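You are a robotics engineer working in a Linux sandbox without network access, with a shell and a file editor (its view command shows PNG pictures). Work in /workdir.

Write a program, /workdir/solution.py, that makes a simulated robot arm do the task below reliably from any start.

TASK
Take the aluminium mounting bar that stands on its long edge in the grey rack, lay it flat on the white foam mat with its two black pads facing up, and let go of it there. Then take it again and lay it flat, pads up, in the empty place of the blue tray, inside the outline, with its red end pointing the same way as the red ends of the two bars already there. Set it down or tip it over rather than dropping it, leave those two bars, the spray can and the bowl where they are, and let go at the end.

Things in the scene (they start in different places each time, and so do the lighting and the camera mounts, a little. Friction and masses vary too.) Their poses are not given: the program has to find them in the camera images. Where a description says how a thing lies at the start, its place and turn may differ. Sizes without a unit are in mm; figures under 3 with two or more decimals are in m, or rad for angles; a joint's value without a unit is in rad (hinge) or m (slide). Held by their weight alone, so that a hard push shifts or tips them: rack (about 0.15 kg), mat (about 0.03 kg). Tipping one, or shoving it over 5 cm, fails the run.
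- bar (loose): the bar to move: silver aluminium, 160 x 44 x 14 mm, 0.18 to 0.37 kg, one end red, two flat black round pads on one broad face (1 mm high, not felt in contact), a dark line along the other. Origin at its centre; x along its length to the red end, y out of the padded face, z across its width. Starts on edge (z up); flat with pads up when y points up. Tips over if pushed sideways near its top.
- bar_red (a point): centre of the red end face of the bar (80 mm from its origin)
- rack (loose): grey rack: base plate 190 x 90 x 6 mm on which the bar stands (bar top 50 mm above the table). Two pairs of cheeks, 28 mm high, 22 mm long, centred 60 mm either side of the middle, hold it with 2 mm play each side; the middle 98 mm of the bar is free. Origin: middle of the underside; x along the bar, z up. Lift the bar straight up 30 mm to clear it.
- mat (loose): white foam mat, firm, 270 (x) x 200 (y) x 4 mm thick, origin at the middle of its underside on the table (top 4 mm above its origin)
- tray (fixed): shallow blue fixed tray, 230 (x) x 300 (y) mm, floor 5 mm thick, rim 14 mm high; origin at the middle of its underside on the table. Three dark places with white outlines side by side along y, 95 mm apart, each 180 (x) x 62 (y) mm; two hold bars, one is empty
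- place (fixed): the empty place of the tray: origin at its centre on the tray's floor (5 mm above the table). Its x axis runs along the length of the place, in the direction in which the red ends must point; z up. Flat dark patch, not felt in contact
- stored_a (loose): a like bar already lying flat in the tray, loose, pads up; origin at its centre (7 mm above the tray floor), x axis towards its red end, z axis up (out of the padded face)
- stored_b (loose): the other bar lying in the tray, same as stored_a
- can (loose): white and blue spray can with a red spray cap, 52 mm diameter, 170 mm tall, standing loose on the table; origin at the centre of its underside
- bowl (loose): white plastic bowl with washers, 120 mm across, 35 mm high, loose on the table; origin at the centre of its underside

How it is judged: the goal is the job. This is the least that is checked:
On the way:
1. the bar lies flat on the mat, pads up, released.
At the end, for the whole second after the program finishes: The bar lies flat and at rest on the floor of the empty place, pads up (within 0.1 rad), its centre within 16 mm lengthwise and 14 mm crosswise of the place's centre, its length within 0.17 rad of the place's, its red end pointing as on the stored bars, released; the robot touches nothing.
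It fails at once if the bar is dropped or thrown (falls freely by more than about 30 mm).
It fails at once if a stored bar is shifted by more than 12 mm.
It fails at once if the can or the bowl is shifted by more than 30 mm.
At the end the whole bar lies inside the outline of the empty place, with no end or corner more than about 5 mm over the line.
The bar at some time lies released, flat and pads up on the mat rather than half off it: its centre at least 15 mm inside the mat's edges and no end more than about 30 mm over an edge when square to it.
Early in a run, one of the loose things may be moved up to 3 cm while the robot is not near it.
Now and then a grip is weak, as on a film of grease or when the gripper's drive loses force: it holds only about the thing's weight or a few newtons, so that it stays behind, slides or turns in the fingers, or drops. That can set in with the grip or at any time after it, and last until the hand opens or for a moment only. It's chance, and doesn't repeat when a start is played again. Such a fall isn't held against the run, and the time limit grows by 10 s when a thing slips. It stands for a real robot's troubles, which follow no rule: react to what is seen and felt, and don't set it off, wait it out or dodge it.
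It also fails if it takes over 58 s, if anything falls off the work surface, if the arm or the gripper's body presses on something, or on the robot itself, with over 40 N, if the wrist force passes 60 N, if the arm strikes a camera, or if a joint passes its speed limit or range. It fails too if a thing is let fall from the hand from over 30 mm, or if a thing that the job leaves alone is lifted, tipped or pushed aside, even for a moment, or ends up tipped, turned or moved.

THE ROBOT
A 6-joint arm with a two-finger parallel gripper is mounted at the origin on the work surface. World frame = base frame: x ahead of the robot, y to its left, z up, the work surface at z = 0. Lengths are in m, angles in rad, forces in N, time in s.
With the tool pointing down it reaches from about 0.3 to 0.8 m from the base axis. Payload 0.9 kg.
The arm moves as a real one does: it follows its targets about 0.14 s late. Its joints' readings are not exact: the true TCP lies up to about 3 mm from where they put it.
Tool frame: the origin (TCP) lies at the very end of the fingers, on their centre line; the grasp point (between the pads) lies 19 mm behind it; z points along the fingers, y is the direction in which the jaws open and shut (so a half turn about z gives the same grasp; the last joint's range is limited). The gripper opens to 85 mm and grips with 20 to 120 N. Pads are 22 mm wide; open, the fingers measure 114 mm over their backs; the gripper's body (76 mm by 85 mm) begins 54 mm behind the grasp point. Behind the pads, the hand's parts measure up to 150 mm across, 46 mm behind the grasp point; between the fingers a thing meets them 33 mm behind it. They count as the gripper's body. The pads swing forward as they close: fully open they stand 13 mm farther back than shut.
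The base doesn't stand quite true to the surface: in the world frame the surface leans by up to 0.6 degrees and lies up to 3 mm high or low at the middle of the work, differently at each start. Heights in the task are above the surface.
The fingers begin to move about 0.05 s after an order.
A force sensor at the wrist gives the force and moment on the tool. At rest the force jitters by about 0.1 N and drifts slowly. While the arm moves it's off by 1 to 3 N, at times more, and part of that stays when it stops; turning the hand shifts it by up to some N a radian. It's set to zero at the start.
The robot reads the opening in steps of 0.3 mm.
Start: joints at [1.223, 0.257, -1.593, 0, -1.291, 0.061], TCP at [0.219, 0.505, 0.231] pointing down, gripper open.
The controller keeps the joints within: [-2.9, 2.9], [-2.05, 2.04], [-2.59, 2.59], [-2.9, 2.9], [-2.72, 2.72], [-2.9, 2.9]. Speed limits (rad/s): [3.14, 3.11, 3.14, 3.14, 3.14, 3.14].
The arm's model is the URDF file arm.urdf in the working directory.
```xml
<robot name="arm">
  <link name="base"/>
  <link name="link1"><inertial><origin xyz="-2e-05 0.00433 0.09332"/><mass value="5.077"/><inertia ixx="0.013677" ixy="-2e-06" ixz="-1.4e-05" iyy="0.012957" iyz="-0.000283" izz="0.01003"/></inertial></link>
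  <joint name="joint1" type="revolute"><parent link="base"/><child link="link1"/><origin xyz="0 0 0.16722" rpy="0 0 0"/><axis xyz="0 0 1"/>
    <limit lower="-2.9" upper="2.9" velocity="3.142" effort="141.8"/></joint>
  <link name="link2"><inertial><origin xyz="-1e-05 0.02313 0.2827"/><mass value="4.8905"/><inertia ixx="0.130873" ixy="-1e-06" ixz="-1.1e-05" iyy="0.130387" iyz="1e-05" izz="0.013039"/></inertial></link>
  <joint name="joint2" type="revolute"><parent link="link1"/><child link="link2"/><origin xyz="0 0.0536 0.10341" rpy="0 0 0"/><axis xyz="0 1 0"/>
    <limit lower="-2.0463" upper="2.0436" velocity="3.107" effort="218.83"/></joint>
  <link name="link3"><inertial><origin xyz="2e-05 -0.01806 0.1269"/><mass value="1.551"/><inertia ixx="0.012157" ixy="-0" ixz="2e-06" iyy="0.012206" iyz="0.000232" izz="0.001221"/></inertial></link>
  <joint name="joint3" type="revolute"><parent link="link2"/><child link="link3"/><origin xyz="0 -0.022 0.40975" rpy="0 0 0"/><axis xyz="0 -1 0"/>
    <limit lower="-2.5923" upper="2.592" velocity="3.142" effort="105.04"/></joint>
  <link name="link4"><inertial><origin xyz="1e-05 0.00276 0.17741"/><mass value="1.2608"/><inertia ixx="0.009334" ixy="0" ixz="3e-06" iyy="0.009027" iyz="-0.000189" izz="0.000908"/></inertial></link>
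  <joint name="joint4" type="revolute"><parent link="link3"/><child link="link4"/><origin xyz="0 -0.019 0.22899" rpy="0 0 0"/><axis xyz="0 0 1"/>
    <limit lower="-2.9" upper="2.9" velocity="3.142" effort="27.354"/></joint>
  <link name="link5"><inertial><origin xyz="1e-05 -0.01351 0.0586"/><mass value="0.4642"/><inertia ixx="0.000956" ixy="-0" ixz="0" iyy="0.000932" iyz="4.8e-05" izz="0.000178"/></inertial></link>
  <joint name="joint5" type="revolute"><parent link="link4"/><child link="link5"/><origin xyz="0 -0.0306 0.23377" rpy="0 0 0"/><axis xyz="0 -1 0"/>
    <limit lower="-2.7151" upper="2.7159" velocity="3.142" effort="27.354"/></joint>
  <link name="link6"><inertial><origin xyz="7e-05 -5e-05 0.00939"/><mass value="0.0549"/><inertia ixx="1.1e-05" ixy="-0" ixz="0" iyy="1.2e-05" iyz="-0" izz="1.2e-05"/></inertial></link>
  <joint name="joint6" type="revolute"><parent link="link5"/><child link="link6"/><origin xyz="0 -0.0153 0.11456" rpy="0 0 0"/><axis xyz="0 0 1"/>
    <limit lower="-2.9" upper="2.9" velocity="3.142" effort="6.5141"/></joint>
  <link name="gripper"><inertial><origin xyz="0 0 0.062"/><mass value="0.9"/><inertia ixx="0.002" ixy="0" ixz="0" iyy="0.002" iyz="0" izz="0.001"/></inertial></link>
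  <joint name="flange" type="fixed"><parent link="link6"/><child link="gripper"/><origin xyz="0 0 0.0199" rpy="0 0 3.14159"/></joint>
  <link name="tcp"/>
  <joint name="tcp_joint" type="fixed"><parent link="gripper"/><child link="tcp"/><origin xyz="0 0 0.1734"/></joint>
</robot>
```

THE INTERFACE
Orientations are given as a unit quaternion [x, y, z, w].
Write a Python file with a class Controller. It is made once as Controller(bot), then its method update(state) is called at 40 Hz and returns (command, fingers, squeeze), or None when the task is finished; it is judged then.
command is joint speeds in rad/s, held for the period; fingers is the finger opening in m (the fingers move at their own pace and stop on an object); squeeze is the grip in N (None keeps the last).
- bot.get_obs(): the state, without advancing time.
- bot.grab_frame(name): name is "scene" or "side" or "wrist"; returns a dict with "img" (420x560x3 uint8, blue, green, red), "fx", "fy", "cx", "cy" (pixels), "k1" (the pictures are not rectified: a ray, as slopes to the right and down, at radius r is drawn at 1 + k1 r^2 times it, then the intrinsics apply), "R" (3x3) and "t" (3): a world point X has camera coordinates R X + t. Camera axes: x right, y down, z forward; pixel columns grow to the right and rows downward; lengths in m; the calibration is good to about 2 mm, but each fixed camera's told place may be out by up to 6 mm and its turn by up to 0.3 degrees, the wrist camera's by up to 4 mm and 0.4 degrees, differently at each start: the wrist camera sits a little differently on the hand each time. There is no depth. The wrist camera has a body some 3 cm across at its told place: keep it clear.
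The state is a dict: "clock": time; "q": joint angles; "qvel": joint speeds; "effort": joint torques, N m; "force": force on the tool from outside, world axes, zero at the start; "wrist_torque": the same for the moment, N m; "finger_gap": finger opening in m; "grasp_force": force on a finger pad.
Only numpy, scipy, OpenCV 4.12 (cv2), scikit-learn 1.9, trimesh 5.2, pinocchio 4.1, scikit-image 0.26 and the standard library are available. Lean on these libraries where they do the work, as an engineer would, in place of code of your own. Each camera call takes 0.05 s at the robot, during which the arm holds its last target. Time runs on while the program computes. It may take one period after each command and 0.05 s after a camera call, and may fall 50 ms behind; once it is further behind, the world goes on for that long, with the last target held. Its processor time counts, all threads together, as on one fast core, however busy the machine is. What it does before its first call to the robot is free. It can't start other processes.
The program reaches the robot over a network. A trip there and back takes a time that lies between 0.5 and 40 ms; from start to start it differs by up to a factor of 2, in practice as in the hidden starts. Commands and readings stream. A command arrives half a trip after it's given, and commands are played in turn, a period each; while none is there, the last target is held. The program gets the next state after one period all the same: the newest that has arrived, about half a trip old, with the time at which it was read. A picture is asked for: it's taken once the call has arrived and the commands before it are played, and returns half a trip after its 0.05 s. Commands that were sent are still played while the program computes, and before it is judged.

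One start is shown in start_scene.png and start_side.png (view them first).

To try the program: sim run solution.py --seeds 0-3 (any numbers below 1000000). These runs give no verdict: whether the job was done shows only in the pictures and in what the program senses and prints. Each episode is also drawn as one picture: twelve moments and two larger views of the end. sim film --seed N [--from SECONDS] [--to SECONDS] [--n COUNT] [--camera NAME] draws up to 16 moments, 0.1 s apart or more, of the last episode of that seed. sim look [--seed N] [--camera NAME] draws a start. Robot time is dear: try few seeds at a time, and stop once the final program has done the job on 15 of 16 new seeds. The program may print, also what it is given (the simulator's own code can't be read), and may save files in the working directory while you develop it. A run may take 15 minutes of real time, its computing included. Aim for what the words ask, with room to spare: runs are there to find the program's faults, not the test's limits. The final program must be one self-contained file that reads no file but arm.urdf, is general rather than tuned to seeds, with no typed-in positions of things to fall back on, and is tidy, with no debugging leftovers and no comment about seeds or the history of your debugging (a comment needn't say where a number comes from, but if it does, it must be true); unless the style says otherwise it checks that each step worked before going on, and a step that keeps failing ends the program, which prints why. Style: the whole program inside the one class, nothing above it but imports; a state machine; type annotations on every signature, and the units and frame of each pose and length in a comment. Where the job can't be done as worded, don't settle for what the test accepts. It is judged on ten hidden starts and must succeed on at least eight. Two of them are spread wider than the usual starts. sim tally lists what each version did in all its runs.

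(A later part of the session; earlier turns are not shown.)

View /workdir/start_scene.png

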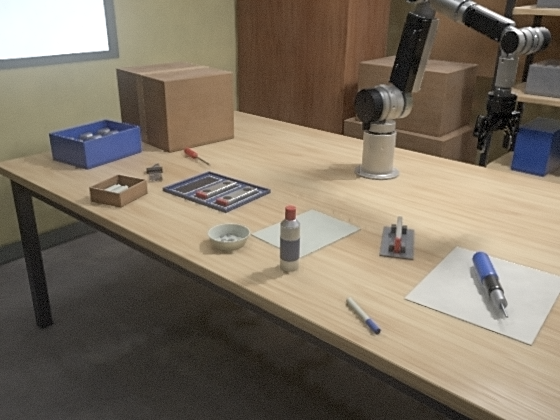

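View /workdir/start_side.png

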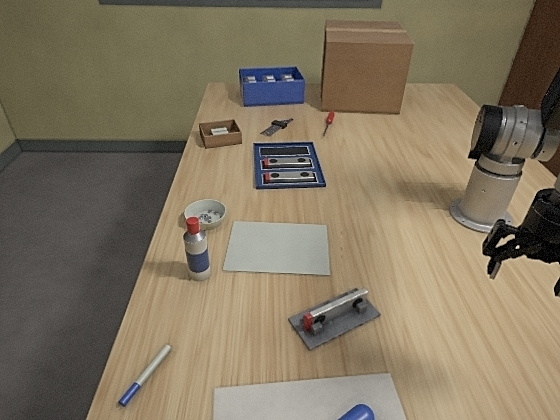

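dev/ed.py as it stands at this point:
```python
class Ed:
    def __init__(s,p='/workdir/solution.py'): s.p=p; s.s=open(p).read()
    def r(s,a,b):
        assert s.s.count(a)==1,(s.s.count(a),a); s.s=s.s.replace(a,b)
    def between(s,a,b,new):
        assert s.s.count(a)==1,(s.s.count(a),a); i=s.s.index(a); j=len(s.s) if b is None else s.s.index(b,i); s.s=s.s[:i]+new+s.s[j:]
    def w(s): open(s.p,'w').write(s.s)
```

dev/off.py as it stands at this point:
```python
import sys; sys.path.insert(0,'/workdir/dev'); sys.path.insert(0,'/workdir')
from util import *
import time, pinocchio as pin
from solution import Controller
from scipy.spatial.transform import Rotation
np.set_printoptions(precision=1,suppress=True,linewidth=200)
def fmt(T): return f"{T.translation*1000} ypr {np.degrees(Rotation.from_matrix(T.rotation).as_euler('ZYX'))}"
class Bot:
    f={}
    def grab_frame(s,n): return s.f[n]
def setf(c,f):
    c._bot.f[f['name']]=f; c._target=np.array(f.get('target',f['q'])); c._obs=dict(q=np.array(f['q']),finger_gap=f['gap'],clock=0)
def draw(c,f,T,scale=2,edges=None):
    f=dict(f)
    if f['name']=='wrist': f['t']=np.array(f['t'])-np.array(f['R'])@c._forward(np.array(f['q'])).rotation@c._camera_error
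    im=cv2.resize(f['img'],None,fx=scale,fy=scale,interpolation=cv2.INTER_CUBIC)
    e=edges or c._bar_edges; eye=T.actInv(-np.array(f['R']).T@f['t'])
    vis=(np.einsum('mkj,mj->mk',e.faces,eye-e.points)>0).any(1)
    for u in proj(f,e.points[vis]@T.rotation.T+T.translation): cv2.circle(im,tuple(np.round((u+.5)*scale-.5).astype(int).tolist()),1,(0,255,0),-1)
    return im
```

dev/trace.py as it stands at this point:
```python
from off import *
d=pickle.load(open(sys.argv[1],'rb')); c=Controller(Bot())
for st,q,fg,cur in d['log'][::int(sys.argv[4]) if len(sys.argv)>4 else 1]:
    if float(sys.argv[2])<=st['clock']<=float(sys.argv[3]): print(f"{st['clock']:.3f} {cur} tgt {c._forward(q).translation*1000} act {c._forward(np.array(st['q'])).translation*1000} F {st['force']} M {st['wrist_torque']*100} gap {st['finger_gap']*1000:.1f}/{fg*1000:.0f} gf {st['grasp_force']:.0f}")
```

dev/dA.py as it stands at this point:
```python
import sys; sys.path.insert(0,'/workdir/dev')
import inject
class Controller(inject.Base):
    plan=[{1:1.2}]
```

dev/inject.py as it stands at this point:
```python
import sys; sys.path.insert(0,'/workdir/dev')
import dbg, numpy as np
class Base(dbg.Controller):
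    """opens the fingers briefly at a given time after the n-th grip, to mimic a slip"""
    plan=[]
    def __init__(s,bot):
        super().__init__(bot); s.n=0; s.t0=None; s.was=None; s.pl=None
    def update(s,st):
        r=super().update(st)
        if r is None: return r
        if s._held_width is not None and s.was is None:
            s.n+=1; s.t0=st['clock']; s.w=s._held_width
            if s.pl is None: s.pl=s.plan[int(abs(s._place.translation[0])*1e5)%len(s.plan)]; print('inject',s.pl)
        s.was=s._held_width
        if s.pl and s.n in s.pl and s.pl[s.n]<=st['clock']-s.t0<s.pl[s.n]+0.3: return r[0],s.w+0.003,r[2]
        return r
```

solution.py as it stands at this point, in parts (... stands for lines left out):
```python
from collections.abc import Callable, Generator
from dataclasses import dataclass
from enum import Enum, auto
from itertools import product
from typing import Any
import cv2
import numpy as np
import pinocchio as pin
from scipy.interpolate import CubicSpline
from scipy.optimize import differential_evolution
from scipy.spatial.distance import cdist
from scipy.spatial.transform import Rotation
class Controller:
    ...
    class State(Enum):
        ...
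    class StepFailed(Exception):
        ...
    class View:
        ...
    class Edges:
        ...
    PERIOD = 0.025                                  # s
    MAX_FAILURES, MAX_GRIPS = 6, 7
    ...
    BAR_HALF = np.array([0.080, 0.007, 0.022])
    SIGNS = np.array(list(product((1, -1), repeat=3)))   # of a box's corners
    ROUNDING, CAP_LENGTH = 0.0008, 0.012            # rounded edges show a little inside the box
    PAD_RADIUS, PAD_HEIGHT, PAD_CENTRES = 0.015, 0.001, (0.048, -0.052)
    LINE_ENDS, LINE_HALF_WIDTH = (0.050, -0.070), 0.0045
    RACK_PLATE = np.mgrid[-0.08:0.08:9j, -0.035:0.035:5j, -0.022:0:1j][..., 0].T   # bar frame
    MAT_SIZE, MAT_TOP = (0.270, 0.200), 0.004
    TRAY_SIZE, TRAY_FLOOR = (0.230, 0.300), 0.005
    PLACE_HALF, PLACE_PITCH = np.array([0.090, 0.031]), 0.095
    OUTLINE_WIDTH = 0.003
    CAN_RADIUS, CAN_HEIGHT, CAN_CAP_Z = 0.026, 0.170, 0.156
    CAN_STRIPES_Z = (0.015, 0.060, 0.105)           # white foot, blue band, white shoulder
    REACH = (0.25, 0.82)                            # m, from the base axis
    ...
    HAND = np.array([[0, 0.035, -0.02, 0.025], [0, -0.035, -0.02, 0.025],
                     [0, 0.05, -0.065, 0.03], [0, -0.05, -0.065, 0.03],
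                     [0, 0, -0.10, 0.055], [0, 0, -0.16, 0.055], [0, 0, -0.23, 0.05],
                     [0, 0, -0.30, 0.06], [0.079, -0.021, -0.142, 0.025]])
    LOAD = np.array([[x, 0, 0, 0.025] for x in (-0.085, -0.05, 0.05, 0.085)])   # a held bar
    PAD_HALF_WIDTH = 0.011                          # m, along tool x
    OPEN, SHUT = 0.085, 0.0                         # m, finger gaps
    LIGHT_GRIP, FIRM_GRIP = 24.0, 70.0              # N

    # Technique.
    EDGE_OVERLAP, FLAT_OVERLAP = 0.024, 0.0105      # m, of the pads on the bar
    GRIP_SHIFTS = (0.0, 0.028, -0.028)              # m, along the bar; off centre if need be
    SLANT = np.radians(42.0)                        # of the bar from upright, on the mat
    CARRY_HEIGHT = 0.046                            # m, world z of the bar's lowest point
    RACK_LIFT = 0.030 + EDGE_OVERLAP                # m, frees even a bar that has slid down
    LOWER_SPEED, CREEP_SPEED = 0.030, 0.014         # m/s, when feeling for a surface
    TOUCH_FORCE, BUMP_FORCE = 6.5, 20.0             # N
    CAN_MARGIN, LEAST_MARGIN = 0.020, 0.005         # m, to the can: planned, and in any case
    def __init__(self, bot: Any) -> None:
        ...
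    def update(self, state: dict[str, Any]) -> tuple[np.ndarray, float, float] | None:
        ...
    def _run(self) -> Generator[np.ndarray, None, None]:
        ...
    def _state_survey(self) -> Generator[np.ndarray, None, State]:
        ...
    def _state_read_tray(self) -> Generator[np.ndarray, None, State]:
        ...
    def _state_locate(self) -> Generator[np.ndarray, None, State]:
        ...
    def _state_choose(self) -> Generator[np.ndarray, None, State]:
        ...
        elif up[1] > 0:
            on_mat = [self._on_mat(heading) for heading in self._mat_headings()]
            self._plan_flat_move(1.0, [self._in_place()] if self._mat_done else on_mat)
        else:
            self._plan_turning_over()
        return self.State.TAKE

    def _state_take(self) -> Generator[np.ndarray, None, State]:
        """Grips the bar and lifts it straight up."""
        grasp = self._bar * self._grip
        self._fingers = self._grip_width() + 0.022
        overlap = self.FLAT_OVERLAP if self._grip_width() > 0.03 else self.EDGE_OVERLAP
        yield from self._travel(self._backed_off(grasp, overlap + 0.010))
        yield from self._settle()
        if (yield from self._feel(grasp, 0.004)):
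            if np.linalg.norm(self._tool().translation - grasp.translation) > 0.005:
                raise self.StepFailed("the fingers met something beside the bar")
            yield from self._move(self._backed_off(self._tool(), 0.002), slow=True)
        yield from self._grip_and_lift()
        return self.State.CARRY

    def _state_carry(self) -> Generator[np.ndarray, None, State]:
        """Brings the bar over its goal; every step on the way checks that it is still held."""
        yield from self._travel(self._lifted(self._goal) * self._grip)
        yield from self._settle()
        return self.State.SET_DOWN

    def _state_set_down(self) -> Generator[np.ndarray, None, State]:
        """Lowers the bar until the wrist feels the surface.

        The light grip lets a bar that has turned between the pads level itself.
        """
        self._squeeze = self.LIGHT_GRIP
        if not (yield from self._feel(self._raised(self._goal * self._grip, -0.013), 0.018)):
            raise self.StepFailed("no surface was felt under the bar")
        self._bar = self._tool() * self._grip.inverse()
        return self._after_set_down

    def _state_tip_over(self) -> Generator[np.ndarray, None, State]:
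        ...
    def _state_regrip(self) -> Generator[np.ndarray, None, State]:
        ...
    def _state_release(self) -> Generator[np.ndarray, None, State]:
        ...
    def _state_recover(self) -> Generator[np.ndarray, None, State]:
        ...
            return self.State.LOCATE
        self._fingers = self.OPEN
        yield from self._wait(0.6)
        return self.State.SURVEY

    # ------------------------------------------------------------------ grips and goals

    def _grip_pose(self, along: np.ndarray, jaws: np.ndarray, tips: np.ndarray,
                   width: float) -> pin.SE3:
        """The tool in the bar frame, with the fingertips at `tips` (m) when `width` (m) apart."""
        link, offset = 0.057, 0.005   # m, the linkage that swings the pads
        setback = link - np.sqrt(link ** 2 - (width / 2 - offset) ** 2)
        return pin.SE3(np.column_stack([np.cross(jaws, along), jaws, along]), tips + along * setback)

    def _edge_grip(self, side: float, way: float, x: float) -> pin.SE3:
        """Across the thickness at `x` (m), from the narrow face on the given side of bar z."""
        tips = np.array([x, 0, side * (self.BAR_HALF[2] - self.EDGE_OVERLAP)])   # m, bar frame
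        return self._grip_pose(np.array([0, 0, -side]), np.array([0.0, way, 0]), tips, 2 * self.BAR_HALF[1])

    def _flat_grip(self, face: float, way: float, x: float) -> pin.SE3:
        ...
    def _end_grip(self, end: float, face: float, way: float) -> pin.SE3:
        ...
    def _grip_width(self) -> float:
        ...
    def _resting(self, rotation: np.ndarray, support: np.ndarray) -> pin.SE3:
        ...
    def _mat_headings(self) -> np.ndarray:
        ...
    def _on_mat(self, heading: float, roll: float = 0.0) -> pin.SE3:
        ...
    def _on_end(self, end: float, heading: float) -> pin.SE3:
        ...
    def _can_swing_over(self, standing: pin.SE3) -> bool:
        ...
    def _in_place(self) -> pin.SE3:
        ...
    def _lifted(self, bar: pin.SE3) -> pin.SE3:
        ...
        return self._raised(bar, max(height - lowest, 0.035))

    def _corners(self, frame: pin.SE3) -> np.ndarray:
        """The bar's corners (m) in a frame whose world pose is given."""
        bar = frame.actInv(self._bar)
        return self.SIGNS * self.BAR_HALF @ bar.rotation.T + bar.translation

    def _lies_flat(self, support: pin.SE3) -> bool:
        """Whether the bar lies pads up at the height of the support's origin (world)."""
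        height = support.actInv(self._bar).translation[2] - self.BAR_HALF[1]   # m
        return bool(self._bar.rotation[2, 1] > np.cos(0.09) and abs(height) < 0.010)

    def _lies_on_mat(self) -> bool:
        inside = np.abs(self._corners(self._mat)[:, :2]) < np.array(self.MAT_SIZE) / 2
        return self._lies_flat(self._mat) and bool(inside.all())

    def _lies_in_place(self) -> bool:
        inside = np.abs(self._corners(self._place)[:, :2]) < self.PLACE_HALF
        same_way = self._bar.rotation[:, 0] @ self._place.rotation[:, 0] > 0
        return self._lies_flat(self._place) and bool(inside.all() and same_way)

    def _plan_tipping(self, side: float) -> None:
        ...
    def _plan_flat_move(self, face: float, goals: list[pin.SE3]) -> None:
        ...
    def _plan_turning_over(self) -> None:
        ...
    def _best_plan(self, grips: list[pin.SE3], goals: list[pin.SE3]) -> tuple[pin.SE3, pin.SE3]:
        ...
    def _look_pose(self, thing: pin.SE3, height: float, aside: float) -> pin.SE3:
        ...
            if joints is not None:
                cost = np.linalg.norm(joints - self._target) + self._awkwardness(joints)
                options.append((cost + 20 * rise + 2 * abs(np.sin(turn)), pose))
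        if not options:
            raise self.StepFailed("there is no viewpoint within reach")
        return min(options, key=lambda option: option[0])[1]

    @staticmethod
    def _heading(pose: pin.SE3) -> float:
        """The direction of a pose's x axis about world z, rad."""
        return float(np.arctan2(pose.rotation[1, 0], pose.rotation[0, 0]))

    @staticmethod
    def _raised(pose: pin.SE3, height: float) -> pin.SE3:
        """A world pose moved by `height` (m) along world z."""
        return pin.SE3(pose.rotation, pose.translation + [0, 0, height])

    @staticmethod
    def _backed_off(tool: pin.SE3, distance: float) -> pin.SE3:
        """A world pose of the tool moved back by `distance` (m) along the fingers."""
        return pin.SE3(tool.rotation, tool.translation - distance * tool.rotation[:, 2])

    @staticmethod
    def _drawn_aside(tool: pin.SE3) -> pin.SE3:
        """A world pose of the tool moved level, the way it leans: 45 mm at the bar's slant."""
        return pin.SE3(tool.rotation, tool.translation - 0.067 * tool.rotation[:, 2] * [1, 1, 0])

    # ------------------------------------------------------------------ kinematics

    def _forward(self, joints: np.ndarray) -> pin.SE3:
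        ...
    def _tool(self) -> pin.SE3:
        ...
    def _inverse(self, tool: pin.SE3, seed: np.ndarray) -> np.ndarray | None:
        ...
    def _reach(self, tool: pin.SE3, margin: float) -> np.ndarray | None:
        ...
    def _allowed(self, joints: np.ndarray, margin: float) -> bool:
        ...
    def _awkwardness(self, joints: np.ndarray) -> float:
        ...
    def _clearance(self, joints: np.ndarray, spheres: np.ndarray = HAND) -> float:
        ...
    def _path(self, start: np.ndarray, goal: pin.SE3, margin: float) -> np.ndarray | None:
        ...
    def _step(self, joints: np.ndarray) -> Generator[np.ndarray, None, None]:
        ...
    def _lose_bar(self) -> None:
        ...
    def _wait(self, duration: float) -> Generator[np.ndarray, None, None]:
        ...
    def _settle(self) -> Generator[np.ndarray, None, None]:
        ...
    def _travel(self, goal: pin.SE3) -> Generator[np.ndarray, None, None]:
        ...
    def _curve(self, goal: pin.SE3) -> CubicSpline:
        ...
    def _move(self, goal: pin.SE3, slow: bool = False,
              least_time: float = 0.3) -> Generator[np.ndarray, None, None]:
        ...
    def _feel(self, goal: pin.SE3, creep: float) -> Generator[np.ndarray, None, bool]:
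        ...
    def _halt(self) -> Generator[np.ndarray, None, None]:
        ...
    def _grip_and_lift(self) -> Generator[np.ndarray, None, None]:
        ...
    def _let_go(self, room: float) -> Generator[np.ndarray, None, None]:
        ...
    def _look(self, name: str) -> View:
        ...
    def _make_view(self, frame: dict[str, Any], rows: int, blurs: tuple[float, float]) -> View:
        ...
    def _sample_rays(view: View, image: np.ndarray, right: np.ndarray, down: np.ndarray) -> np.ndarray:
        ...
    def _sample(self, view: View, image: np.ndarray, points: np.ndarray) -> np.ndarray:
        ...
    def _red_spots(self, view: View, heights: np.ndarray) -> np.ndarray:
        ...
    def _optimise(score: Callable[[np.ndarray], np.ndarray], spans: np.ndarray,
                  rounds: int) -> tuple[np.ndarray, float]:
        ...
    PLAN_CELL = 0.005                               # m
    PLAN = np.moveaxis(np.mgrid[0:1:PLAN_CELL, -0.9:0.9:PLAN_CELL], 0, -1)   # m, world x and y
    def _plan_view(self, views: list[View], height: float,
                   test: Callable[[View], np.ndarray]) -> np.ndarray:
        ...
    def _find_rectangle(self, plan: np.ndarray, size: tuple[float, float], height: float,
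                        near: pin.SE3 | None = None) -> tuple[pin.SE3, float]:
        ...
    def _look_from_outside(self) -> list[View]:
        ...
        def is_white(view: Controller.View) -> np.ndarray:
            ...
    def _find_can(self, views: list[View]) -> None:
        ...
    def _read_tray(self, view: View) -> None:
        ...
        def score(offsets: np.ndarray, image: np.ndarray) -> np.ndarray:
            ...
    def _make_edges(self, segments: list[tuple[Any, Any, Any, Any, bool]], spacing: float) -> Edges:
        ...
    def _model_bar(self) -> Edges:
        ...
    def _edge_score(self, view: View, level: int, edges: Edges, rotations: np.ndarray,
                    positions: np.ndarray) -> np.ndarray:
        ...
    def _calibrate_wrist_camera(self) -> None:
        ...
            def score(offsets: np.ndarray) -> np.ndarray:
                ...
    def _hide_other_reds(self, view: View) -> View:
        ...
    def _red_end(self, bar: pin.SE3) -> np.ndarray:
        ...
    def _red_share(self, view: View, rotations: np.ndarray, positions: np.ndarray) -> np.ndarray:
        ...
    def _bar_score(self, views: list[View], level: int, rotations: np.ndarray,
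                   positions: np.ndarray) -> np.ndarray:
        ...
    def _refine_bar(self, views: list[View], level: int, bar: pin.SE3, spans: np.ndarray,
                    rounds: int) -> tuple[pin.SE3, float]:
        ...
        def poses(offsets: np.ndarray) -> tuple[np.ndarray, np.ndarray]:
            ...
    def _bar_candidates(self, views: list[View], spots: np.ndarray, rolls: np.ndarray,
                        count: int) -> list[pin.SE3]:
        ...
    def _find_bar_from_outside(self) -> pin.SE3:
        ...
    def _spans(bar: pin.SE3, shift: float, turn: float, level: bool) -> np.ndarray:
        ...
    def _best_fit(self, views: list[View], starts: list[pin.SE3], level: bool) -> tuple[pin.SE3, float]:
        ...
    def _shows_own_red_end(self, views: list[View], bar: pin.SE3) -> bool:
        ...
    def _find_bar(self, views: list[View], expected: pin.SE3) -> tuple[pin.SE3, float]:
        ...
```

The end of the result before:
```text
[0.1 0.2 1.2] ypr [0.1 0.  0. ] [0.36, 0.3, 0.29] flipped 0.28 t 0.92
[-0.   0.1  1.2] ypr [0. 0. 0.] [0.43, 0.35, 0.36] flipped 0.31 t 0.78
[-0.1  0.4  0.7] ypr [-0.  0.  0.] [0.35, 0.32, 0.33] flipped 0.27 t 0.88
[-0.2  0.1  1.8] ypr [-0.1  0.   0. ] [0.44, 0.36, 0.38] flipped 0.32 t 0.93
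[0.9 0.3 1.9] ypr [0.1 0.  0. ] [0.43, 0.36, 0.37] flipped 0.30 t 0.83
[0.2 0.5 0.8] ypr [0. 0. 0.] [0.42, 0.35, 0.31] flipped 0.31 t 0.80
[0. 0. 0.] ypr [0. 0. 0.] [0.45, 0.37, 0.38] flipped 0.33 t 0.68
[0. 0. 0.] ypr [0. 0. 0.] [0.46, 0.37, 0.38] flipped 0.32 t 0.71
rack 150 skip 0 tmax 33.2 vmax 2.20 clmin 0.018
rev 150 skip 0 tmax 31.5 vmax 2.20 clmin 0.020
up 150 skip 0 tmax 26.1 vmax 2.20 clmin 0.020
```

```bash
cd /workdir; cat > dev/e10.py <<'E'
from ed import *
e=Ed()
e.r('''        """The best world pose, near any of the starts, of a bar that is not a stored one."""
        fits = []
        for bar in starts:
''','''        """The best world pose near any of the starts, the first being slightly preferred."""
        fits = []
        for index, bar in enumerate(starts):
''')
e.r("                fits.append((quality, bar))","                fits.append((quality + 0.015 * (index == 0), bar))")
e.w()
E
python dev/e10.py; mv data/run_* data/old/; sim run dev/dbg.py --seeds 7-14 > out.txt; grep -v "SURVEY\|READ_TRAY\|CARRY grip\|TIP_OVER $\|RELEASE $\|printed\|CHOOSE goal" out.txt | cut -c1-170
```

```text
seed 7: ran (26.91 s, 1.09 s of it while the program computed)
  peaks (forces smoothed over 0.04 s; joint_speed as a share of its limit): {'wrist_N': 20.71, 'joint_speed': 0.69}
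      2.2-  5.1 LOCATE bar [482.4 432.3  32.4] ypr [64.6  0.   0. ] q=0.37 in place [ 65.  667.3  29.5] ypr [62.  0.  0.]
      5.4-  8.6 TAKE gap 12.5 gf 70
     10.4- 12.2 SET_DOWN dz [0.8 0.4 4.4]
     13.9- 15.8 LOCATE bar [648.8 151.2  13. ] ypr [-1.9  0.  90. ] q=0.41 in place [218.1 378.8  10.1] ypr [-4.6  0.  90. ]
     16.1- 18.8 TAKE gap 42.0 gf 72
     21.1- 23.0 SET_DOWN dz [ 0.6 -0.3  1.4]
     23.5- 25.3 LOCATE bar [ 448.9 -236.9   10.5] ypr [ 2.7  0.  90. ] q=0.58 in place [0.5 0.4 7.6] ypr [ 0.  0. 90.]
    Done after 25.6 s: the bar lies in its place.
    data/run_1799216072_32491.pkl
seed 8: ran (27.21 s, 1.07 s of it while the program computed)
  peaks (forces smoothed over 0.04 s; joint_speed as a share of its limit): {'wrist_N': 12.44, 'joint_speed': 0.65}
      2.1-  4.8 LOCATE bar [402.4 348.6  27.2] ypr [73.3  0.   0. ] q=0.38 in place [-208.2  735.5   21.7] ypr [75.5  0.   0. ]
      5.1-  8.3 TAKE gap 12.8 gf 69
     10.1- 12.0 SET_DOWN dz [-0.6  0.4  0.2]
     13.8- 15.7 LOCATE bar [466.2  41.8   9.8] ypr [-2.1  0.  90. ] q=0.45 in place [-132.2  431.5    4.3] ypr [ 0.2  0.  90. ]
     16.1- 18.8 TAKE gap 42.0 gf 76
     21.3- 23.3 SET_DOWN dz [ 0.5 -0.3 -0.6]
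     23.8- 25.6 LOCATE bar [ 581.  -394.7   11.9] ypr [-2.6  0.  90. ] q=0.59 in place [-0.  -0.   6.4] ypr [-0.3  0.  90. ]
    Done after 25.9 s: the bar lies in its place.
    data/run_1799216071_32489.pkl
seed 9: ran (27.06 s, 1.11 s of it while the program computed)
  peaks (forces smoothed over 0.04 s; joint_speed as a share of its limit): {'wrist_N': 17.92, 'joint_speed': 0.65}
      2.1-  4.8 LOCATE bar [477.4 379.4  26.8] ypr [65.4  0.   0. ] q=0.26 in place [ 23.1 792.2  20.4] ypr [55.  0.  0.]
      5.1-  8.2 TAKE gap 12.8 gf 70
     10.1- 12.1 SET_DOWN dz [0.3 0.1 0.1]
     13.8- 15.6 LOCATE bar [578.   58.2  10.1] ypr [24.5 -0.  90. ] q=0.41 in place [ 64.4 458.2   3.6] ypr [14.2  0.  90. ]
     16.1- 18.8 TAKE gap 42.0 gf 71
     21.2- 23.1 SET_DOWN dz [ 0.5 -0.3  0.9]
     23.6- 25.5 LOCATE bar [ 596.  -404.    13.1] ypr [10.2  0.  90. ] q=0.55 in place [-1.   0.3  6.7] ypr [-0.2  0.  90. ]
    Done after 25.8 s: the bar lies in its place.
    data/run_1799216073_32490.pkl
seed 10: ran (26.27 s, 0.98 s of it while the program computed)
  peaks (forces smoothed over 0.04 s; joint_speed as a share of its limit): {'wrist_N': 22.0, 'joint_speed': 0.68}
      2.0-  4.5 LOCATE bar [480.8 386.   32.3] ypr [41.8  0.   0. ] q=0.36 in place [101.3 713.8  26.2] ypr [26.2  0.   0. ]
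      4.8-  8.0 TAKE gap 12.5 gf 70
      9.5- 11.2 SET_DOWN dz [-0.3  0.5  4.3]
     12.9- 14.8 LOCATE bar [457.6 137.4  13.2] ypr [27.3  0.  90. ] q=0.47 in place [ 12.1 480.6   7. ] ypr [11.7  0.  90. ]
     15.1- 17.8 TAKE gap 42.0 gf 71
     20.4- 22.3 SET_DOWN dz [ 0.6 -0.3  0.1]
     22.8- 24.6 LOCATE bar [ 574.7 -327.8   13.1] ypr [15.7 -0.  90. ] q=0.59 in place [-0.2  1.1  7. ] ypr [ 0.1  0.  90. ]
    Done after 25.0 s: the bar lies in its place.
    data/run_1799216072_32493.pkl
seed 11: ran (26.72 s, 1.18 s of it while the program computed)
  peaks (forces smoothed over 0.04 s; joint_speed as a share of its limit): {'wrist_N': 32.42, 'joint_speed': 0.64}
      2.2-  4.8 LOCATE bar [439.7 325.7  21.7] ypr [50.9  0.   0. ] q=0.39 in place [-51.7 541.1  18. ] ypr [40.4  0.   0. ]
      5.2-  8.3 TAKE gap 12.8 gf 69
     10.0- 12.3 SET_DOWN dz [ 0.8  0.3 -2.9]
     14.0- 15.9 LOCATE bar [634.  104.3   4.8] ypr [-0.1  0.  90. ] q=0.42 in place [ 98.9 288.    1.1] ypr [-10.6   0.   90. ]
     16.3- 19.0 TAKE gap 42.3 gf 71
     20.8- 22.9 SET_DOWN dz [ 0.6 -0.2 -1.4]
     23.4- 25.1 LOCATE bar [ 588.6 -197.2    9.2] ypr [10.3  0.  90. ] q=0.56 in place [-0.7 -0.2  5.5] ypr [-0.2  0.  90. ]
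    Done after 25.4 s: the bar lies in its place.
    data/run_1799216097_2860.pkl
seed 12: ran (26.19 s, 0.96 s of it while the program computed)
  peaks (forces smoothed over 0.04 s; joint_speed as a share of its limit): {'wrist_N': 18.66, 'joint_speed': 0.69}
      2.1-  4.5 LOCATE bar [406.  435.5  26.8] ypr [67.2  0.   0. ] q=0.35 in place [-136.7  669.1   19.3] ypr [68.4  0.   0. ]
      4.9-  8.0 TAKE gap 12.5 gf 69
     10.2- 12.0 SET_DOWN dz [-0.2  0.4  3. ]
     13.7- 15.6 LOCATE bar [597.8 101.5  11.5] ypr [-0.  0. 90.] q=0.45 in place [ 61.8 339.1   4. ] ypr [ 1.1  0.  90. ]
     15.9- 18.6 TAKE gap 42.0 gf 71
     20.5- 22.4 SET_DOWN dz [ 0.7 -0.2  0.7]
     22.9- 24.6 LOCATE bar [ 528.4 -235.6   14.5] ypr [-1.3  0.  90. ] q=0.59 in place [-0.7  0.6  7. ] ypr [-0.1  0.  90. ]
    Done after 24.9 s: the bar lies in its place.
    data/run_1799216096_3010.pkl
seed 13: ran (26.88 s, 1.01 s of it while the program computed)
  peaks (forces smoothed over 0.04 s; joint_speed as a share of its limit): {'wrist_N': 15.56, 'joint_speed': 0.67}
      1.9-  4.6 LOCATE bar [431.4 383.7  27.5] ypr [61.2  0.   0. ] q=0.34 in place [-174.9  704.1   22.6] ypr [63.8  0.   0. ]
      4.9-  8.1 TAKE gap 12.8 gf 69
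     10.0- 12.0 SET_DOWN dz [ 0.3  0.2 -0.5]
     13.7- 15.6 LOCATE bar [654.9 132.7  10.4] ypr [ 5.3  0.  90. ] q=0.45 in place [ 59.8 463.5   5.5] ypr [ 8.  0. 90.]
     15.9- 18.6 TAKE gap 42.0 gf 72
     21.1- 23.1 SET_DOWN dz [ 0.6 -0.3  0.3]
     23.6- 25.2 LOCATE bar [ 573.2 -327.5   11.2] ypr [-2.8  0.  90. ] q=0.57 in place [-0.8  0.1  6.3] ypr [-0.1  0.  90. ]
    Done after 25.6 s: the bar lies in its place.
    data/run_1799216098_3052.pkl
seed 14: ran (25.83 s, 1.04 s of it while the program computed)
  peaks (forces smoothed over 0.04 s; joint_speed as a share of its limit): {'wrist_N': 16.62, 'joint_speed': 0.69}
      1.9-  4.7 LOCATE bar [440.8 408.1  26.4] ypr [91.4  0.   0. ] q=0.31 in place [-57.  605.5  20.3] ypr [90.6  0.   0. ]
      5.0-  8.2 TAKE gap 12.5 gf 70
      9.8- 11.8 SET_DOWN dz [-0.5  0.3  0.3]
     13.5- 15.4 LOCATE bar [461.2 125.5   9.9] ypr [21.5  0.  90. ] q=0.33 in place [-40.5 322.6   3.8] ypr [20.8  0.  90. ]
     15.7- 18.5 TAKE gap 41.6 gf 76
     20.2- 22.0 SET_DOWN dz [ 0.7 -0.1  2.6]
     22.5- 24.2 LOCATE bar [ 506.9 -195.6   13.2] ypr [ 0.8  0.  90. ] q=0.52 in place [0.7 0.9 7.1] ypr [ 0. -0. 90.]
    Done after 24.5 s: the bar lies in its place.
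    data/run_1799216099_3159.pkl
seed 7 drawn, picture: /workdir/pics/film_28_7.png
seed 8 drawn, picture: /workdir/pics/film_28_8.png
seed 9 drawn, picture: /workdir/pics/film_28_9.png
seed 10 drawn, picture: /workdir/pics/film_28_10.png
seed 11 drawn, picture: /workdir/pics/film_28_11.png
seed 12 drawn, picture: /workdir/pics/film_28_12.png
seed 13 drawn, picture: /workdir/pics/film_28_13.png
seed 14 drawn, picture: /workdir/pics/film_28_14.png
8 run
```

```bash
cd /workdir; cat > dev/scan.py <<'E'
from off import *
for p in sorted(glob.glob(sys.argv[1])):
    d=pickle.load(open(p,'rb')); pk={}; weak=[]; n=0; last=''
    for st,q,fg,cur in d['log']:
        if cur!=last and cur=='TAKE': n+=1
        last=cur; k=f'{cur}{n}'; pk[k]=max(pk.get(k,0),np.linalg.norm(st['force']))
        if cur=='CARRY' and st['grasp_force']<50 or cur=='SET_DOWN' and st['grasp_force']<15: weak.append(round(st['clock'],2))
    print(p[-20:],{k:round(v) for k,v in pk.items() if v>7},'weak',weak[:1],weak[-1:])
E
python dev/scan.py 'data/run_*'; python dev/scan.py 'data/old/run_*' | grep -v "weak \[\] "; python dev/trace.py data/run_1799216097_2860.pkl 17.7 18.9 2 | cut -c1-160
```

```text
1799216071_32489.pkl {'TAKE1': 10, 'SET_DOWN1': 14, 'TIP_OVER1': 11, 'TAKE2': 21, 'SET_DOWN2': 11, 'RELEASE2': 11} weak [] []
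1799216072_32491.pkl {'TAKE1': 20, 'SET_DOWN1': 10, 'TAKE2': 24, 'SET_DOWN2': 21, 'RELEASE2': 21} weak [] []
1799216072_32493.pkl {'TAKE1': 9, 'SET_DOWN1': 12, 'TIP_OVER1': 12, 'TAKE2': 24, 'SET_DOWN2': 12, 'RELEASE2': 12} weak [] []
1799216073_32490.pkl {'TAKE1': 15, 'SET_DOWN1': 8, 'TAKE2': 24, 'SET_DOWN2': 8, 'RELEASE2': 7} weak [] []
_1799216096_3010.pkl {'TAKE1': 11, 'SET_DOWN1': 9, 'TIP_OVER1': 8, 'TAKE2': 20, 'SET_DOWN2': 15, 'RELEASE2': 15} weak [] []
_1799216097_2860.pkl {'TAKE1': 9, 'SET_DOWN1': 11, 'TAKE2': 44, 'SET_DOWN2': 14, 'RELEASE2': 14} weak [] []
_1799216098_3052.pkl {'TAKE1': 10, 'SET_DOWN1': 9, 'TIP_OVER1': 9, 'TAKE2': 16, 'SET_DOWN2': 10, 'RELEASE2': 10} weak [] []
_1799216099_3159.pkl {'TAKE1': 10, 'SET_DOWN1': 12, 'TIP_OVER1': 10, 'TAKE2': 22, 'SET_DOWN2': 17, 'RELEASE2': 17} weak [] []
1799215727_26337.pkl {'TAKE1': 20} weak [8.99] [9.34]
1799215772_28490.pkl {'TAKE1': 10, 'SET_DOWN1': 21, 'TIP_OVER1': 12} weak [9.11] [9.43]
1799215807_30882.pkl {'TAKE1': 10, 'SET_DOWN1': 9, 'TIP_OVER1': 8, 'TAKE2': 23, 'TAKE3': 13, 'SET_DOWN3': 13, 'RELEASE3': 13} weak [19.32] [19.65]
17.733 TAKE tgt [634.  104.3   0.6] act [636.2 104.8   5.2] F [-0.1 -0.3  0.1] M [-1.4  0.   0.5] gap 65.9/66 gf 0
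17.783 TAKE tgt [634.  104.3  -0.1] act [636.1 104.7   4. ] F [0.1 0.1 0.5] M [ 0.6 -0.3 -0.2] gap 65.9/66 gf 0
17.833 TAKE tgt [634.  104.3  -0.8] act [635.8 104.7   3. ] F [-0.2 -0.   0.4] M [-0.1  0.   0.3] gap 65.9/66 gf 0
17.883 TAKE tgt [634.  104.3  -1.3] act [635.5 104.6   2. ] F [-0.2 -0.2  0.7] M [ 0.  -0.1 -0.3] gap 65.9/66 gf 0
17.933 TAKE tgt [634.  104.3  -1.3] act [635.3 104.6   1.2] F [-0.3 -0.1  0.5] M [-0.5 -0.1 -0.1] gap 65.9/66 gf 0
17.983 TAKE tgt [634.  104.3  -1.3] act [635.1 104.5   0.4] F [-0.1 -0.1  0.1] M [-0.9  0.1 -0.1] gap 65.9/66 gf 0
18.033 TAKE tgt [634.  104.3  -1.3] act [634.9 104.5  -0.1] F [-0.1 -0.2  0.1] M [-0.8  0.   0.6] gap 65.9/66 gf 0
18.083 TAKE tgt [634.  104.3  -1.3] act [634.8 104.5  -0.5] F [-0.1 -0.   0.2] M [ 0.5  0.4 -0.8] gap 65.9/0 gf 0
18.133 TAKE tgt [634.  104.3  -1.3] act [634.7 104.4  -0.6] F [-0.1 -0.   0.1] M [ 0.5 -0.   0.5] gap 65.9/0 gf 0
18.183 TAKE tgt [634.  104.3  -1.3] act [634.7 104.5  -0.6] F [ 0.  -0.1  0. ] M [ 0.5  0.3 -0.1] gap 61.4/0 gf 0
18.233 TAKE tgt [634.  104.3  -1.3] act [634.7 104.4  -0.6] F [-0.1  0.1 -0. ] M [-0.5 -0.1  0.1] gap 54.1/0 gf 0
18.283 TAKE tgt [634.  104.3  -1.3] act [635.1 104.1  -0.1] F [-8.2 -1.  35.4] M [-126.4  112.1   -6.8] gap 46.8/0 gf 18
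18.333 TAKE tgt [634.  104.3  -1.3] act [635.6 104.3   0.5] F [-5.9 -0.6 27.1] M [-48.8 104.2   6.8] gap 43.7/0 gf 32
18.383 TAKE tgt [634.  104.3  -1.3] act [635.6 104.2   0.5] F [-6.6  1.3 28.7] M [ 12.5 121.2   7.6] gap 43.7/0 gf 33
18.433 TAKE tgt [634.  104.3  -0.7] act [635.6 104.2   0.5] F [-6.5  0.8 28.6] M [ -3.2 116.7   7.9] gap 43.7/0 gf 33
18.483 TAKE tgt [634.  104.3   1.1] act [635.6 104.3   0.5] F [-6.4  0.9 28.6] M [  0.4 118.1   7.6] gap 43.7/0 gf 33
18.533 TAKE tgt [634.  104.3   1.7] act [635.6 104.2   0.5] F [-6.2  0.9 28.4] M [  0.7 112.8   7.9] gap 43.7/0 gf 33
18.583 TAKE tgt [634.  104.3   2.1] act [635.6 104.2   0.8] F [ 0.5 -0.8 19.6] M [-30.3   3.3  -4.1] gap 42.3/0 gf 74
18.633 TAKE tgt [634.  104.3   4.7] act [635.6 104.2   0.9] F [ 2.  -0.5 10.9] M [-25.4 -47.3   2.2] gap 42.3/0 gf 73
18.683 TAKE tgt [634.  104.3  10. ] act [635.6 104.2   0.9] F [ 2.2 -0.5 11.6] M [-25.3 -46.8   1. ] gap 42.3/0 gf 74
18.733 TAKE tgt [634.  104.3  17.7] act [635.5 104.2   1. ] F [ 1.7 -0.5  1.3] M [-17.4 -33.8   3.1] gap 42.3/0 gf 72
18.783 TAKE tgt [634.  104.3  26.5] act [634.2 104.    1.9] F [-0.2  0.1 -2.8] M [-0.  -2.1 -0.1] gap 42.3/0 gf 71
18.833 TAKE tgt [634.  104.3  35. ] act [632.6 103.7   5.2] F [-0.3  0.1 -2.7] M [0.5 0.1 0.6] gap 42.3/0 gf 71
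18.883 TAKE tgt [634.  104.3  41.6] act [631.4 103.5  11.3] F [ 0.2 -0.1 -2.6] M [-0.4 -1.9  0.2] gap 42.3/0 gf 71
```

```bash
cd /workdir; cat > dev/e11.py <<'E'
from ed import *
e=Ed()
e.between("    def _state_take","    def _state_carry",'''    def _state_take(self) -> Generator[np.ndarray, None, State]:
        """Grips the bar and lifts it straight up.

        Beside a flat bar there is little room under the fingertips, and the pads swing forward
        as they close, so there the open fingers first feel for the surface.
        """
        grasp, width = self._bar * self._grip, self._grip_width()
        on_edge = self._after_set_down is self.State.TIP_OVER
        self._fingers = width + 0.022
        overlap = self.EDGE_OVERLAP if on_edge else self.FLAT_OVERLAP
        yield from self._travel(self._backed_off(grasp, overlap + 0.008))
        yield from self._settle()
        room = self._setback(self._fingers) - self._setback(width) + self.TIP_CLEARANCE   # m
        extra = 0.0 if on_edge else room + 0.005                                          # m
        if (yield from self._feel(self._backed_off(grasp, -extra), extra)):
            felt = self._backed_off(self._tool(), room)
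            if grasp.actInv(felt).translation[2] < -(0.013 if on_edge else 0.007):
                raise self.StepFailed("the fingers met something beside the bar")
            grasp = felt
        yield from self._move(grasp, slow=True, least_time=0.1)
        yield from self._settle()
        self._bar = grasp * self._grip.inverse()
        yield from self._grip_and_lift()
        return self.State.CARRY

''')
e.between("    def _grip_pose","    def _edge_grip",'''    @staticmethod
    def _setback(gap: float) -> float:
        """How far the fingertips stand behind the tool's origin (m) at a gap (m)."""
        link, offset = 0.057, 0.005   # m, the linkage that swings the pads
        return float(link - np.sqrt(link ** 2 - (gap / 2 - offset) ** 2))

    def _grip_pose(self, along: np.ndarray, jaws: np.ndarray, tips: np.ndarray, width: float) -> pin.SE3:
        """The tool in the bar frame, with the fingertips at `tips` (m) when `width` (m) apart."""
        rotation = np.column_stack([np.cross(jaws, along), jaws, along])
        return pin.SE3(rotation, tips + along * self._setback(width))

''')
e.r("    EDGE_OVERLAP, FLAT_OVERLAP = 0.024, 0.0105      # m, of the pads on the bar\n","    TIP_CLEARANCE = 0.003                           # m, under the fingertips beside a flat bar\n    EDGE_OVERLAP, FLAT_OVERLAP = 0.022, 0.011       # m, of the pads on the bar\n")
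e.between("    def _lies_flat","    def _lies_on_mat",'''    def _lies_flat(self, support: pin.SE3, tolerance: float) -> bool:
        """Whether the bar lies pads up within `tolerance` (m) of a support's height (world)."""
        height = support.actInv(self._bar).translation[2] - self.BAR_HALF[1]   # m
        return bool(self._bar.rotation[2, 1] > np.cos(0.09) and abs(height) < tolerance)

''')
e.r("self._lies_flat(self._mat)","self._lies_flat(self._mat, 0.015)"); e.r("self._lies_flat(self._place)","self._lies_flat(self._place, 0.009)")
e.w()
E
python dev/e11.py; mv data/run_* data/old/
mk(){ printf "import sys; sys.path.insert(0,'/workdir/dev')\nimport inject\nclass Controller(inject.Base):\n    plan=[$2]\n" > dev/$1.py; }
mk dA "{1:0.45,3:2.0},{1:0.8,3:2.25},{1:0.95,3:0.5},{1:1.1,3:1.8}"; sed -i 's/+0.3: return/+0.4: return/' dev/inject.py
sim run dev/dA.py --seeds 7-12 > out.txt; cat > f.sh <<'E'
grep -v "SURVEY\|READ_TRAY\|CARRY grip\|TIP_OVER $\|RELEASE $\|printed\|RECOVER $\|drawn" out.txt | sed 's/ in place.*//; s/ mat \[.*matdone/ /; s/(forces.*limit)//' | cut -c1-170
E
sh f.sh; python dev/scan.py 'data/run_*'
```

```text
seed 7: ran (58.16 s, 5.08 s of it while the program computed)
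  peaks : {'wrist_N': 9.57, 'joint_speed': 0.69}
      2.3-  5.2 LOCATE bar [482.1 431.6  32.4] ypr [64.6  0.   0. ] q=0.38
      5.2-  5.6 CHOOSE goal [650. 160.  25.] ypr [-2.  0. 42.]  False
    inject {1: 0.95, 3: 0.5}
      5.6-  8.7 TAKE gap 12.5 gf 71
    9.5 s: CARRY failed: the bar slipped out of the fingers.
     10.5- 12.5 LOCATE bar [422.3 447.6  15.4] ypr [ 64.4   0.  -90. ] q=0.47
     12.5- 13.3 CHOOSE goal [650. 160.  84.] ypr [-152.   90.    0.]  False
     13.3- 18.7 TAKE gap 40.9 gf 70
     23.0- 25.3 SET_DOWN dz [ 1.   0.4 12.5]
     25.3- 28.7 REGRIP 
    29.1 s: CARRY failed: the bar slipped out of the fingers.
    31.1 s: LOCATE failed: the bar is not where it was expected.
     32.2- 35.0 LOCATE bar [ 384.5 -586.4   22.2] ypr [-104.4    0.7  172.6] q=0.20
     35.0- 35.9 CHOOSE goal [650. 160.  25.] ypr [ 58.   0. 138.]  False
    38.4 s: TAKE failed: the fingers stopped 0 mm apart.
     39.5- 41.3 LOCATE bar [ 383.6 -592.1   16.3] ypr [-104.7    0.2  172.5] q=0.20
     41.3- 42.0 CHOOSE goal [650. 160.  25.] ypr [ 58.   0. 138.]  False
    44.5 s: TAKE failed: the fingers stopped 0 mm apart.
     45.6- 47.5 LOCATE bar [ 382.8 -592.9   17.6] ypr [-104.7    0.2  172.3] q=0.20
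     47.5- 48.4 CHOOSE goal [650. 160.  25.] ypr [ 58.   0. 138.]  False
    50.8 s: TAKE failed: the fingers stopped 0 mm apart.
     51.9- 53.7 LOCATE bar [ 382.9 -593.2   18.1] ypr [-104.5    0.8  172.7] q=0.20
     53.7- 54.4 CHOOSE goal [650. 160.  25.] ypr [ 58.   0. 138.]  False
    56.9 s: TAKE failed: the fingers stopped 0 mm apart.
    Stopped: steps keep failing.
    data/run_1799216197_11539.pkl
seed 8: ran (42.64 s, 3.05 s of it while the program computed)
  peaks : {'wrist_N': 26.82, 'joint_speed': 0.65}
      2.1-  5.0 LOCATE bar [402.3 348.   27.6] ypr [73.2  0.   0. ] q=0.38
      5.0-  5.3 CHOOSE goal [470.  50.  25.] ypr [-2.  0. 42.]  False
    inject {1: 0.95, 3: 0.5}
      5.3-  8.3 TAKE gap 12.5 gf 70
    9.1 s: CARRY failed: the bar slipped out of the fingers.
     10.1- 12.0 LOCATE bar [413.1 334.4  49.5] ypr [68.  0.  0.] q=0.39
     12.0- 12.7 CHOOSE goal [470.  50.  25.] ypr [-2.  0. 42.]  False
     12.7- 15.8 TAKE gap 12.1 gf 74
     17.5- 19.2 SET_DOWN dz [-0.3  0.3  4.2]
     20.9- 22.9 LOCATE bar [469.1  46.6   9.8] ypr [-2.2  0.  90. ] q=0.44
     22.9- 23.3 CHOOSE goal [ 581.1 -394.7   12.5] ypr [-2.3  0.  90. ]  True
     23.3- 26.8 TAKE gap 43.4 gf 27
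    27.2 s: CARRY failed: the bar slipped out of the fingers.
     28.3- 30.0 LOCATE bar [470.4  49.6   8.9] ypr [-0.6  0.  90. ] q=0.42
     30.0- 31.0 CHOOSE goal [ 581.1 -394.7   12.5] ypr [-2.3  0.  90. ]  True
     31.0- 34.5 TAKE gap 42.0 gf 76
     36.9- 38.7 SET_DOWN dz [ 0.6 -0.4  2.9]
     39.2- 40.9 LOCATE bar [ 580.4 -394.8   11.7] ypr [-2.5  0.  90. ] q=0.59
     40.9- 41.3 CHOOSE goal [ 581.1 -394.7   12.5] ypr [-2.3  0.  90. ]  True
    Done after 41.3 s: the bar lies in its place.
    data/run_1799216181_11537.pkl
seed 9: ran (53.41 s, 4.99 s of it while the program computed)
  peaks : {'wrist_N': 21.69, 'joint_speed': 0.65}
      2.1-  5.0 LOCATE bar [477.3 379.1  27.9] ypr [65.5  0.   0. ] q=0.26
      5.0-  5.4 CHOOSE goal [575.  65.  25.] ypr [25.  0. 42.]  False
    inject {1: 0.8, 3: 2.25}
      5.4-  8.4 TAKE gap 12.5 gf 71
    9.1 s: CARRY failed: the bar slipped out of the fingers.
    10.8 s: LOCATE failed: the bar is not where it was expected.
     12.0- 13.8 LOCATE bar [476.5 381.5  27.2] ypr [65.2  0.   0. ] q=0.26
     13.8- 14.5 CHOOSE goal [575.  65.  25.] ypr [25.  0. 42.]  False
     14.5- 17.6 TAKE gap 12.5 gf 70
     19.5- 21.4 SET_DOWN dz [0.3 0.2 0.3]
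     23.2- 25.0 LOCATE bar [577.9  56.5  10.6] ypr [24.2  0.  90. ] q=0.41
     25.0- 25.3 CHOOSE goal [ 597.1 -404.1   13.5] ypr [10.4  0.  90. ]  True
     25.3- 28.9 TAKE gap 42.0 gf 77
    31.1 s: CARRY failed: the bar slipped out of the fingers.
     32.1- 34.0 LOCATE bar [ 612.7 -362.1   13.5] ypr [20.3  0.  90. ] q=0.53
     34.0- 34.8 CHOOSE goal [ 597.1 -404.1   13.5] ypr [10.4  0.  90. ]  True
    36.3 s: TAKE failed: the fingers met something beside the bar.
     37.5- 39.4 LOCATE bar [ 613.  -362.1   13.2] ypr [20.4  0.  90. ] q=0.55
     39.4- 40.0 CHOOSE goal [ 597.1 -404.1   13.5] ypr [10.4  0.  90. ]  True
    41.5 s: TAKE failed: the fingers met something beside the bar.
     42.6- 44.5 LOCATE bar [ 613.  -362.1   13.4] ypr [20.4  0.  90. ] q=0.55
     44.5- 45.4 CHOOSE goal [ 597.1 -404.1   13.5] ypr [10.4  0.  90. ]  True
    46.9 s: TAKE failed: the fingers met something beside the bar.
     48.0- 49.9 LOCATE bar [ 613.  -362.1   13.2] ypr [20.4  0.  90. ] q=0.55
     49.9- 50.6 CHOOSE goal [ 597.1 -404.1   13.5] ypr [10.4  0.  90. ]  True
    52.1 s: TAKE failed: the fingers met something beside the bar.
    Stopped: steps keep failing.
    data/run_1799216195_11543.pkl
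seed 10: ran (52.48 s, 5.44 s of it while the program computed)
  peaks : {'wrist_N': 30.6, 'joint_speed': 0.68}
      2.1-  4.7 LOCATE bar [481.  386.2  32.4] ypr [41.8  0.   0. ] q=0.36
      4.7-  5.0 CHOOSE goal [455. 145.  25.] ypr [27.  0. 42.]  False
    inject {1: 1.1, 3: 1.8}
      5.0-  8.0 TAKE gap 12.5 gf 71
    9.0 s: CARRY failed: the bar slipped out of the fingers.
     10.0- 12.0 LOCATE bar [505.6 275.8  13.7] ypr [59.8  0.  90. ] q=0.47
     12.0- 12.8 CHOOSE goal [455. 145.  11.] ypr [27.  0. 90.]  False
     12.8- 16.5 TAKE gap 42.0 gf 75
     17.6- 19.2 SET_DOWN dz [0.9 0.4 5.4]
     19.7- 21.4 LOCATE bar [455.2 146.7  13.3] ypr [27.1  0.  90. ] q=0.48
     21.4- 21.8 CHOOSE goal [ 574.9 -328.9   13.1] ypr [15.5  0.  90. ]  True
     21.8- 25.3 TAKE gap 42.0 gf 76
    27.0 s: CARRY failed: the bar slipped out of the fingers.
     28.1- 29.9 LOCATE bar [563.6 -47.8   7.9] ypr [19.4  0.  90. ] q=0.46
     29.9- 30.6 CHOOSE goal [ 574.9 -328.9   13.1] ypr [15.5  0.  90. ]  True
    32.1 s: TAKE failed: the fingers met something beside the bar.
     33.2- 34.9 LOCATE bar [564.4 -47.4   8.2] ypr [19.2  0.  90. ] q=0.52
     34.9- 36.0 CHOOSE goal [ 574.9 -328.9   13.1] ypr [15.5  0.  90. ]  True
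    37.4 s: TAKE failed: the fingers met something beside the bar.
     38.6- 40.3 LOCATE bar [564.4 -47.4   8.1] ypr [19.3  0.  90. ] q=0.52
     40.3- 41.1 CHOOSE goal [ 574.9 -328.9   13.1] ypr [15.5  0.  90. ]  True
    42.6 s: TAKE failed: the fingers met something beside the bar.
     43.7- 45.4 LOCATE bar [564.5 -47.4   8.4] ypr [19.2  0.  90. ] q=0.51
     45.4- 46.2 CHOOSE goal [ 574.9 -328.9   13.1] ypr [15.5  0.  90. ]  True
    47.7 s: TAKE failed: the fingers met something beside the bar.
     48.8- 50.5 LOCATE bar [564.5 -47.4   8.2] ypr [19.2  0.  90. ] q=0.52
     50.5- 51.1 CHOOSE goal [ 574.9 -328.9   13.1] ypr [15.5  0.  90. ]  True
    Stopped: the bar keeps ending up where it should not be.
    data/run_1799216195_11541.pkl
seed 11: ran (32.7 s, 1.91 s of it while the program computed)
  peaks : {'wrist_N': 15.51, 'joint_speed': 0.64}
      2.1-  4.7 LOCATE bar [440.2 326.6  20.5] ypr [50.8  0.   0. ] q=0.39
      4.7-  5.1 CHOOSE goal [635. 115.  25.] ypr [ 0.  0. 42.]  False
    inject {1: 0.45, 3: 2.0}
      5.1-  8.1 TAKE gap 17.0 gf 0
    8.4 s: CARRY failed: the bar slipped out of the fingers.
      9.4- 11.0 LOCATE bar [440.7 325.   21.9] ypr [50.8  0.   0. ] q=0.37
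     11.0- 11.7 CHOOSE goal [635. 115.  25.] ypr [ 0.  0. 42.]  False
     11.7- 14.7 TAKE gap 12.8 gf 69
     16.4- 18.6 SET_DOWN dz [ 0.4  0.3 -2.8]
     20.3- 22.2 LOCATE bar [634.  105.3   5.8] ypr [-0.4  0.  90. ] q=0.42
     22.2- 22.5 CHOOSE goal [ 589.3 -196.9   10.7] ypr [10.5  0.  90. ]  True
     22.5- 25.9 TAKE gap 42.0 gf 76
    27.9 s: SET_DOWN failed: the bar slipped out of the fingers.
     29.0- 30.7 LOCATE bar [ 589.7 -196.5    9.3] ypr [ 9.5  0.  90. ] q=0.56
     30.7- 31.4 CHOOSE goal [ 589.3 -196.9   10.7] ypr [10.5  0.  90. ]  True
    Done after 31.4 s: the bar lies in its place.
    data/run_1799216213_15662.pkl
seed 12: ran (41.18 s, 2.14 s of it while the program computed)
  peaks : {'wrist_N': 16.94, 'joint_speed': 0.69}
      2.1-  4.5 LOCATE bar [406.  435.3  26.8] ypr [67.2  0.   0. ] q=0.35
      4.5-  5.0 CHOOSE goal [600. 110.  25.] ypr [ 0.  0. 42.]  False
    inject {1: 0.45, 3: 2.0}
      5.0-  8.0 TAKE gap 17.0 gf 0
    8.3 s: CARRY failed: the bar slipped out of the fingers.
      9.3- 10.9 LOCATE bar [408.5 439.7  26.6] ypr [67.3  0.   0. ] q=0.38
     10.9- 11.7 CHOOSE goal [600. 110.  25.] ypr [ 0.  0. 42.]  False
     11.7- 14.7 TAKE gap 12.5 gf 69
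     16.9- 18.7 SET_DOWN dz [-0.1  0.4  2.7]
     20.4- 22.3 LOCATE bar [598.  100.2  11.6] ypr [-0.1  0.  90. ] q=0.44
     22.3- 22.6 CHOOSE goal [ 529.2 -236.3   14.5] ypr [-1.2  0.  90. ]  True
     22.6- 26.2 TAKE gap 42.0 gf 77
    28.2 s: SET_DOWN failed: the bar slipped out of the fingers.
     29.2- 30.9 LOCATE bar [ 534.2 -220.3   14.1] ypr [-5.6  0.  90. ] q=0.58
     30.9- 31.4 CHOOSE goal [ 529.2 -236.3   14.5] ypr [-1.2  0.  90. ]  True
     31.4- 35.0 TAKE gap 42.0 gf 77
     35.6- 37.3 SET_DOWN dz [ 0.6 -0.4  2.7]
     37.8- 39.6 LOCATE bar [ 529.  -235.7   14.3] ypr [-1.2  0.  90. ] q=0.59
     39.6- 39.9 CHOOSE goal [ 529.2 -236.3   14.5] ypr [-1.2  0.  90. ]  True
    Done after 39.9 s: the bar lies in its place.
    data/run_1799216234_17480.pkl
6 run
1799216181_11537.pkl {'TAKE1': 8, 'TAKE2': 8, 'SET_DOWN2': 14, 'TIP_OVER2': 12, 'TAKE3': 27, 'TAKE4': 27, 'SET_DOWN4': 11, 'RELEASE4': 11} weak [8.68] [27.22]
1799216195_11541.pkl {'TAKE1': 8, 'TAKE2': 17, 'SET_DOWN2': 23, 'RELEASE2': 23, 'TAKE3': 23, 'TAKE4': 34, 'RECOVER4': 24, 'TAKE5': 33, 'RECOVER5': 24, 'TAKE6': 33, 'RECOVER6': 24, 'TAKE7': 34, 'RECOVER7': 25} weak [8.52] [27.02]
1799216195_11543.pkl {'TAKE1': 14, 'TAKE2': 15, 'SET_DOWN2': 9, 'TIP_OVER2': 7, 'TAKE3': 19, 'CARRY3': 8, 'TAKE4': 23, 'RECOVER4': 15, 'TAKE5': 23, 'RECOVER5': 16, 'TAKE6': 23, 'RECOVER6': 15, 'TAKE7': 23} weak [8.62] [31.07]
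1799216197_11539.pkl {'TAKE1': 20, 'TAKE2': 11, 'SET_DOWN2': 10, 'REGRIP2': 8} weak [9.07] [29.02]
1799216213_15662.pkl {'TAKE1': 7, 'SET_DOWN2': 9, 'TAKE3': 16} weak [8.12] [27.88]
1799216234_17480.pkl {'TAKE1': 10, 'TAKE2': 10, 'SET_DOWN2': 10, 'TIP_OVER2': 8, 'TAKE3': 16, 'TAKE4': 18, 'SET_DOWN4': 14, 'RELEASE4': 14} weak [7.98] [28.14]
```

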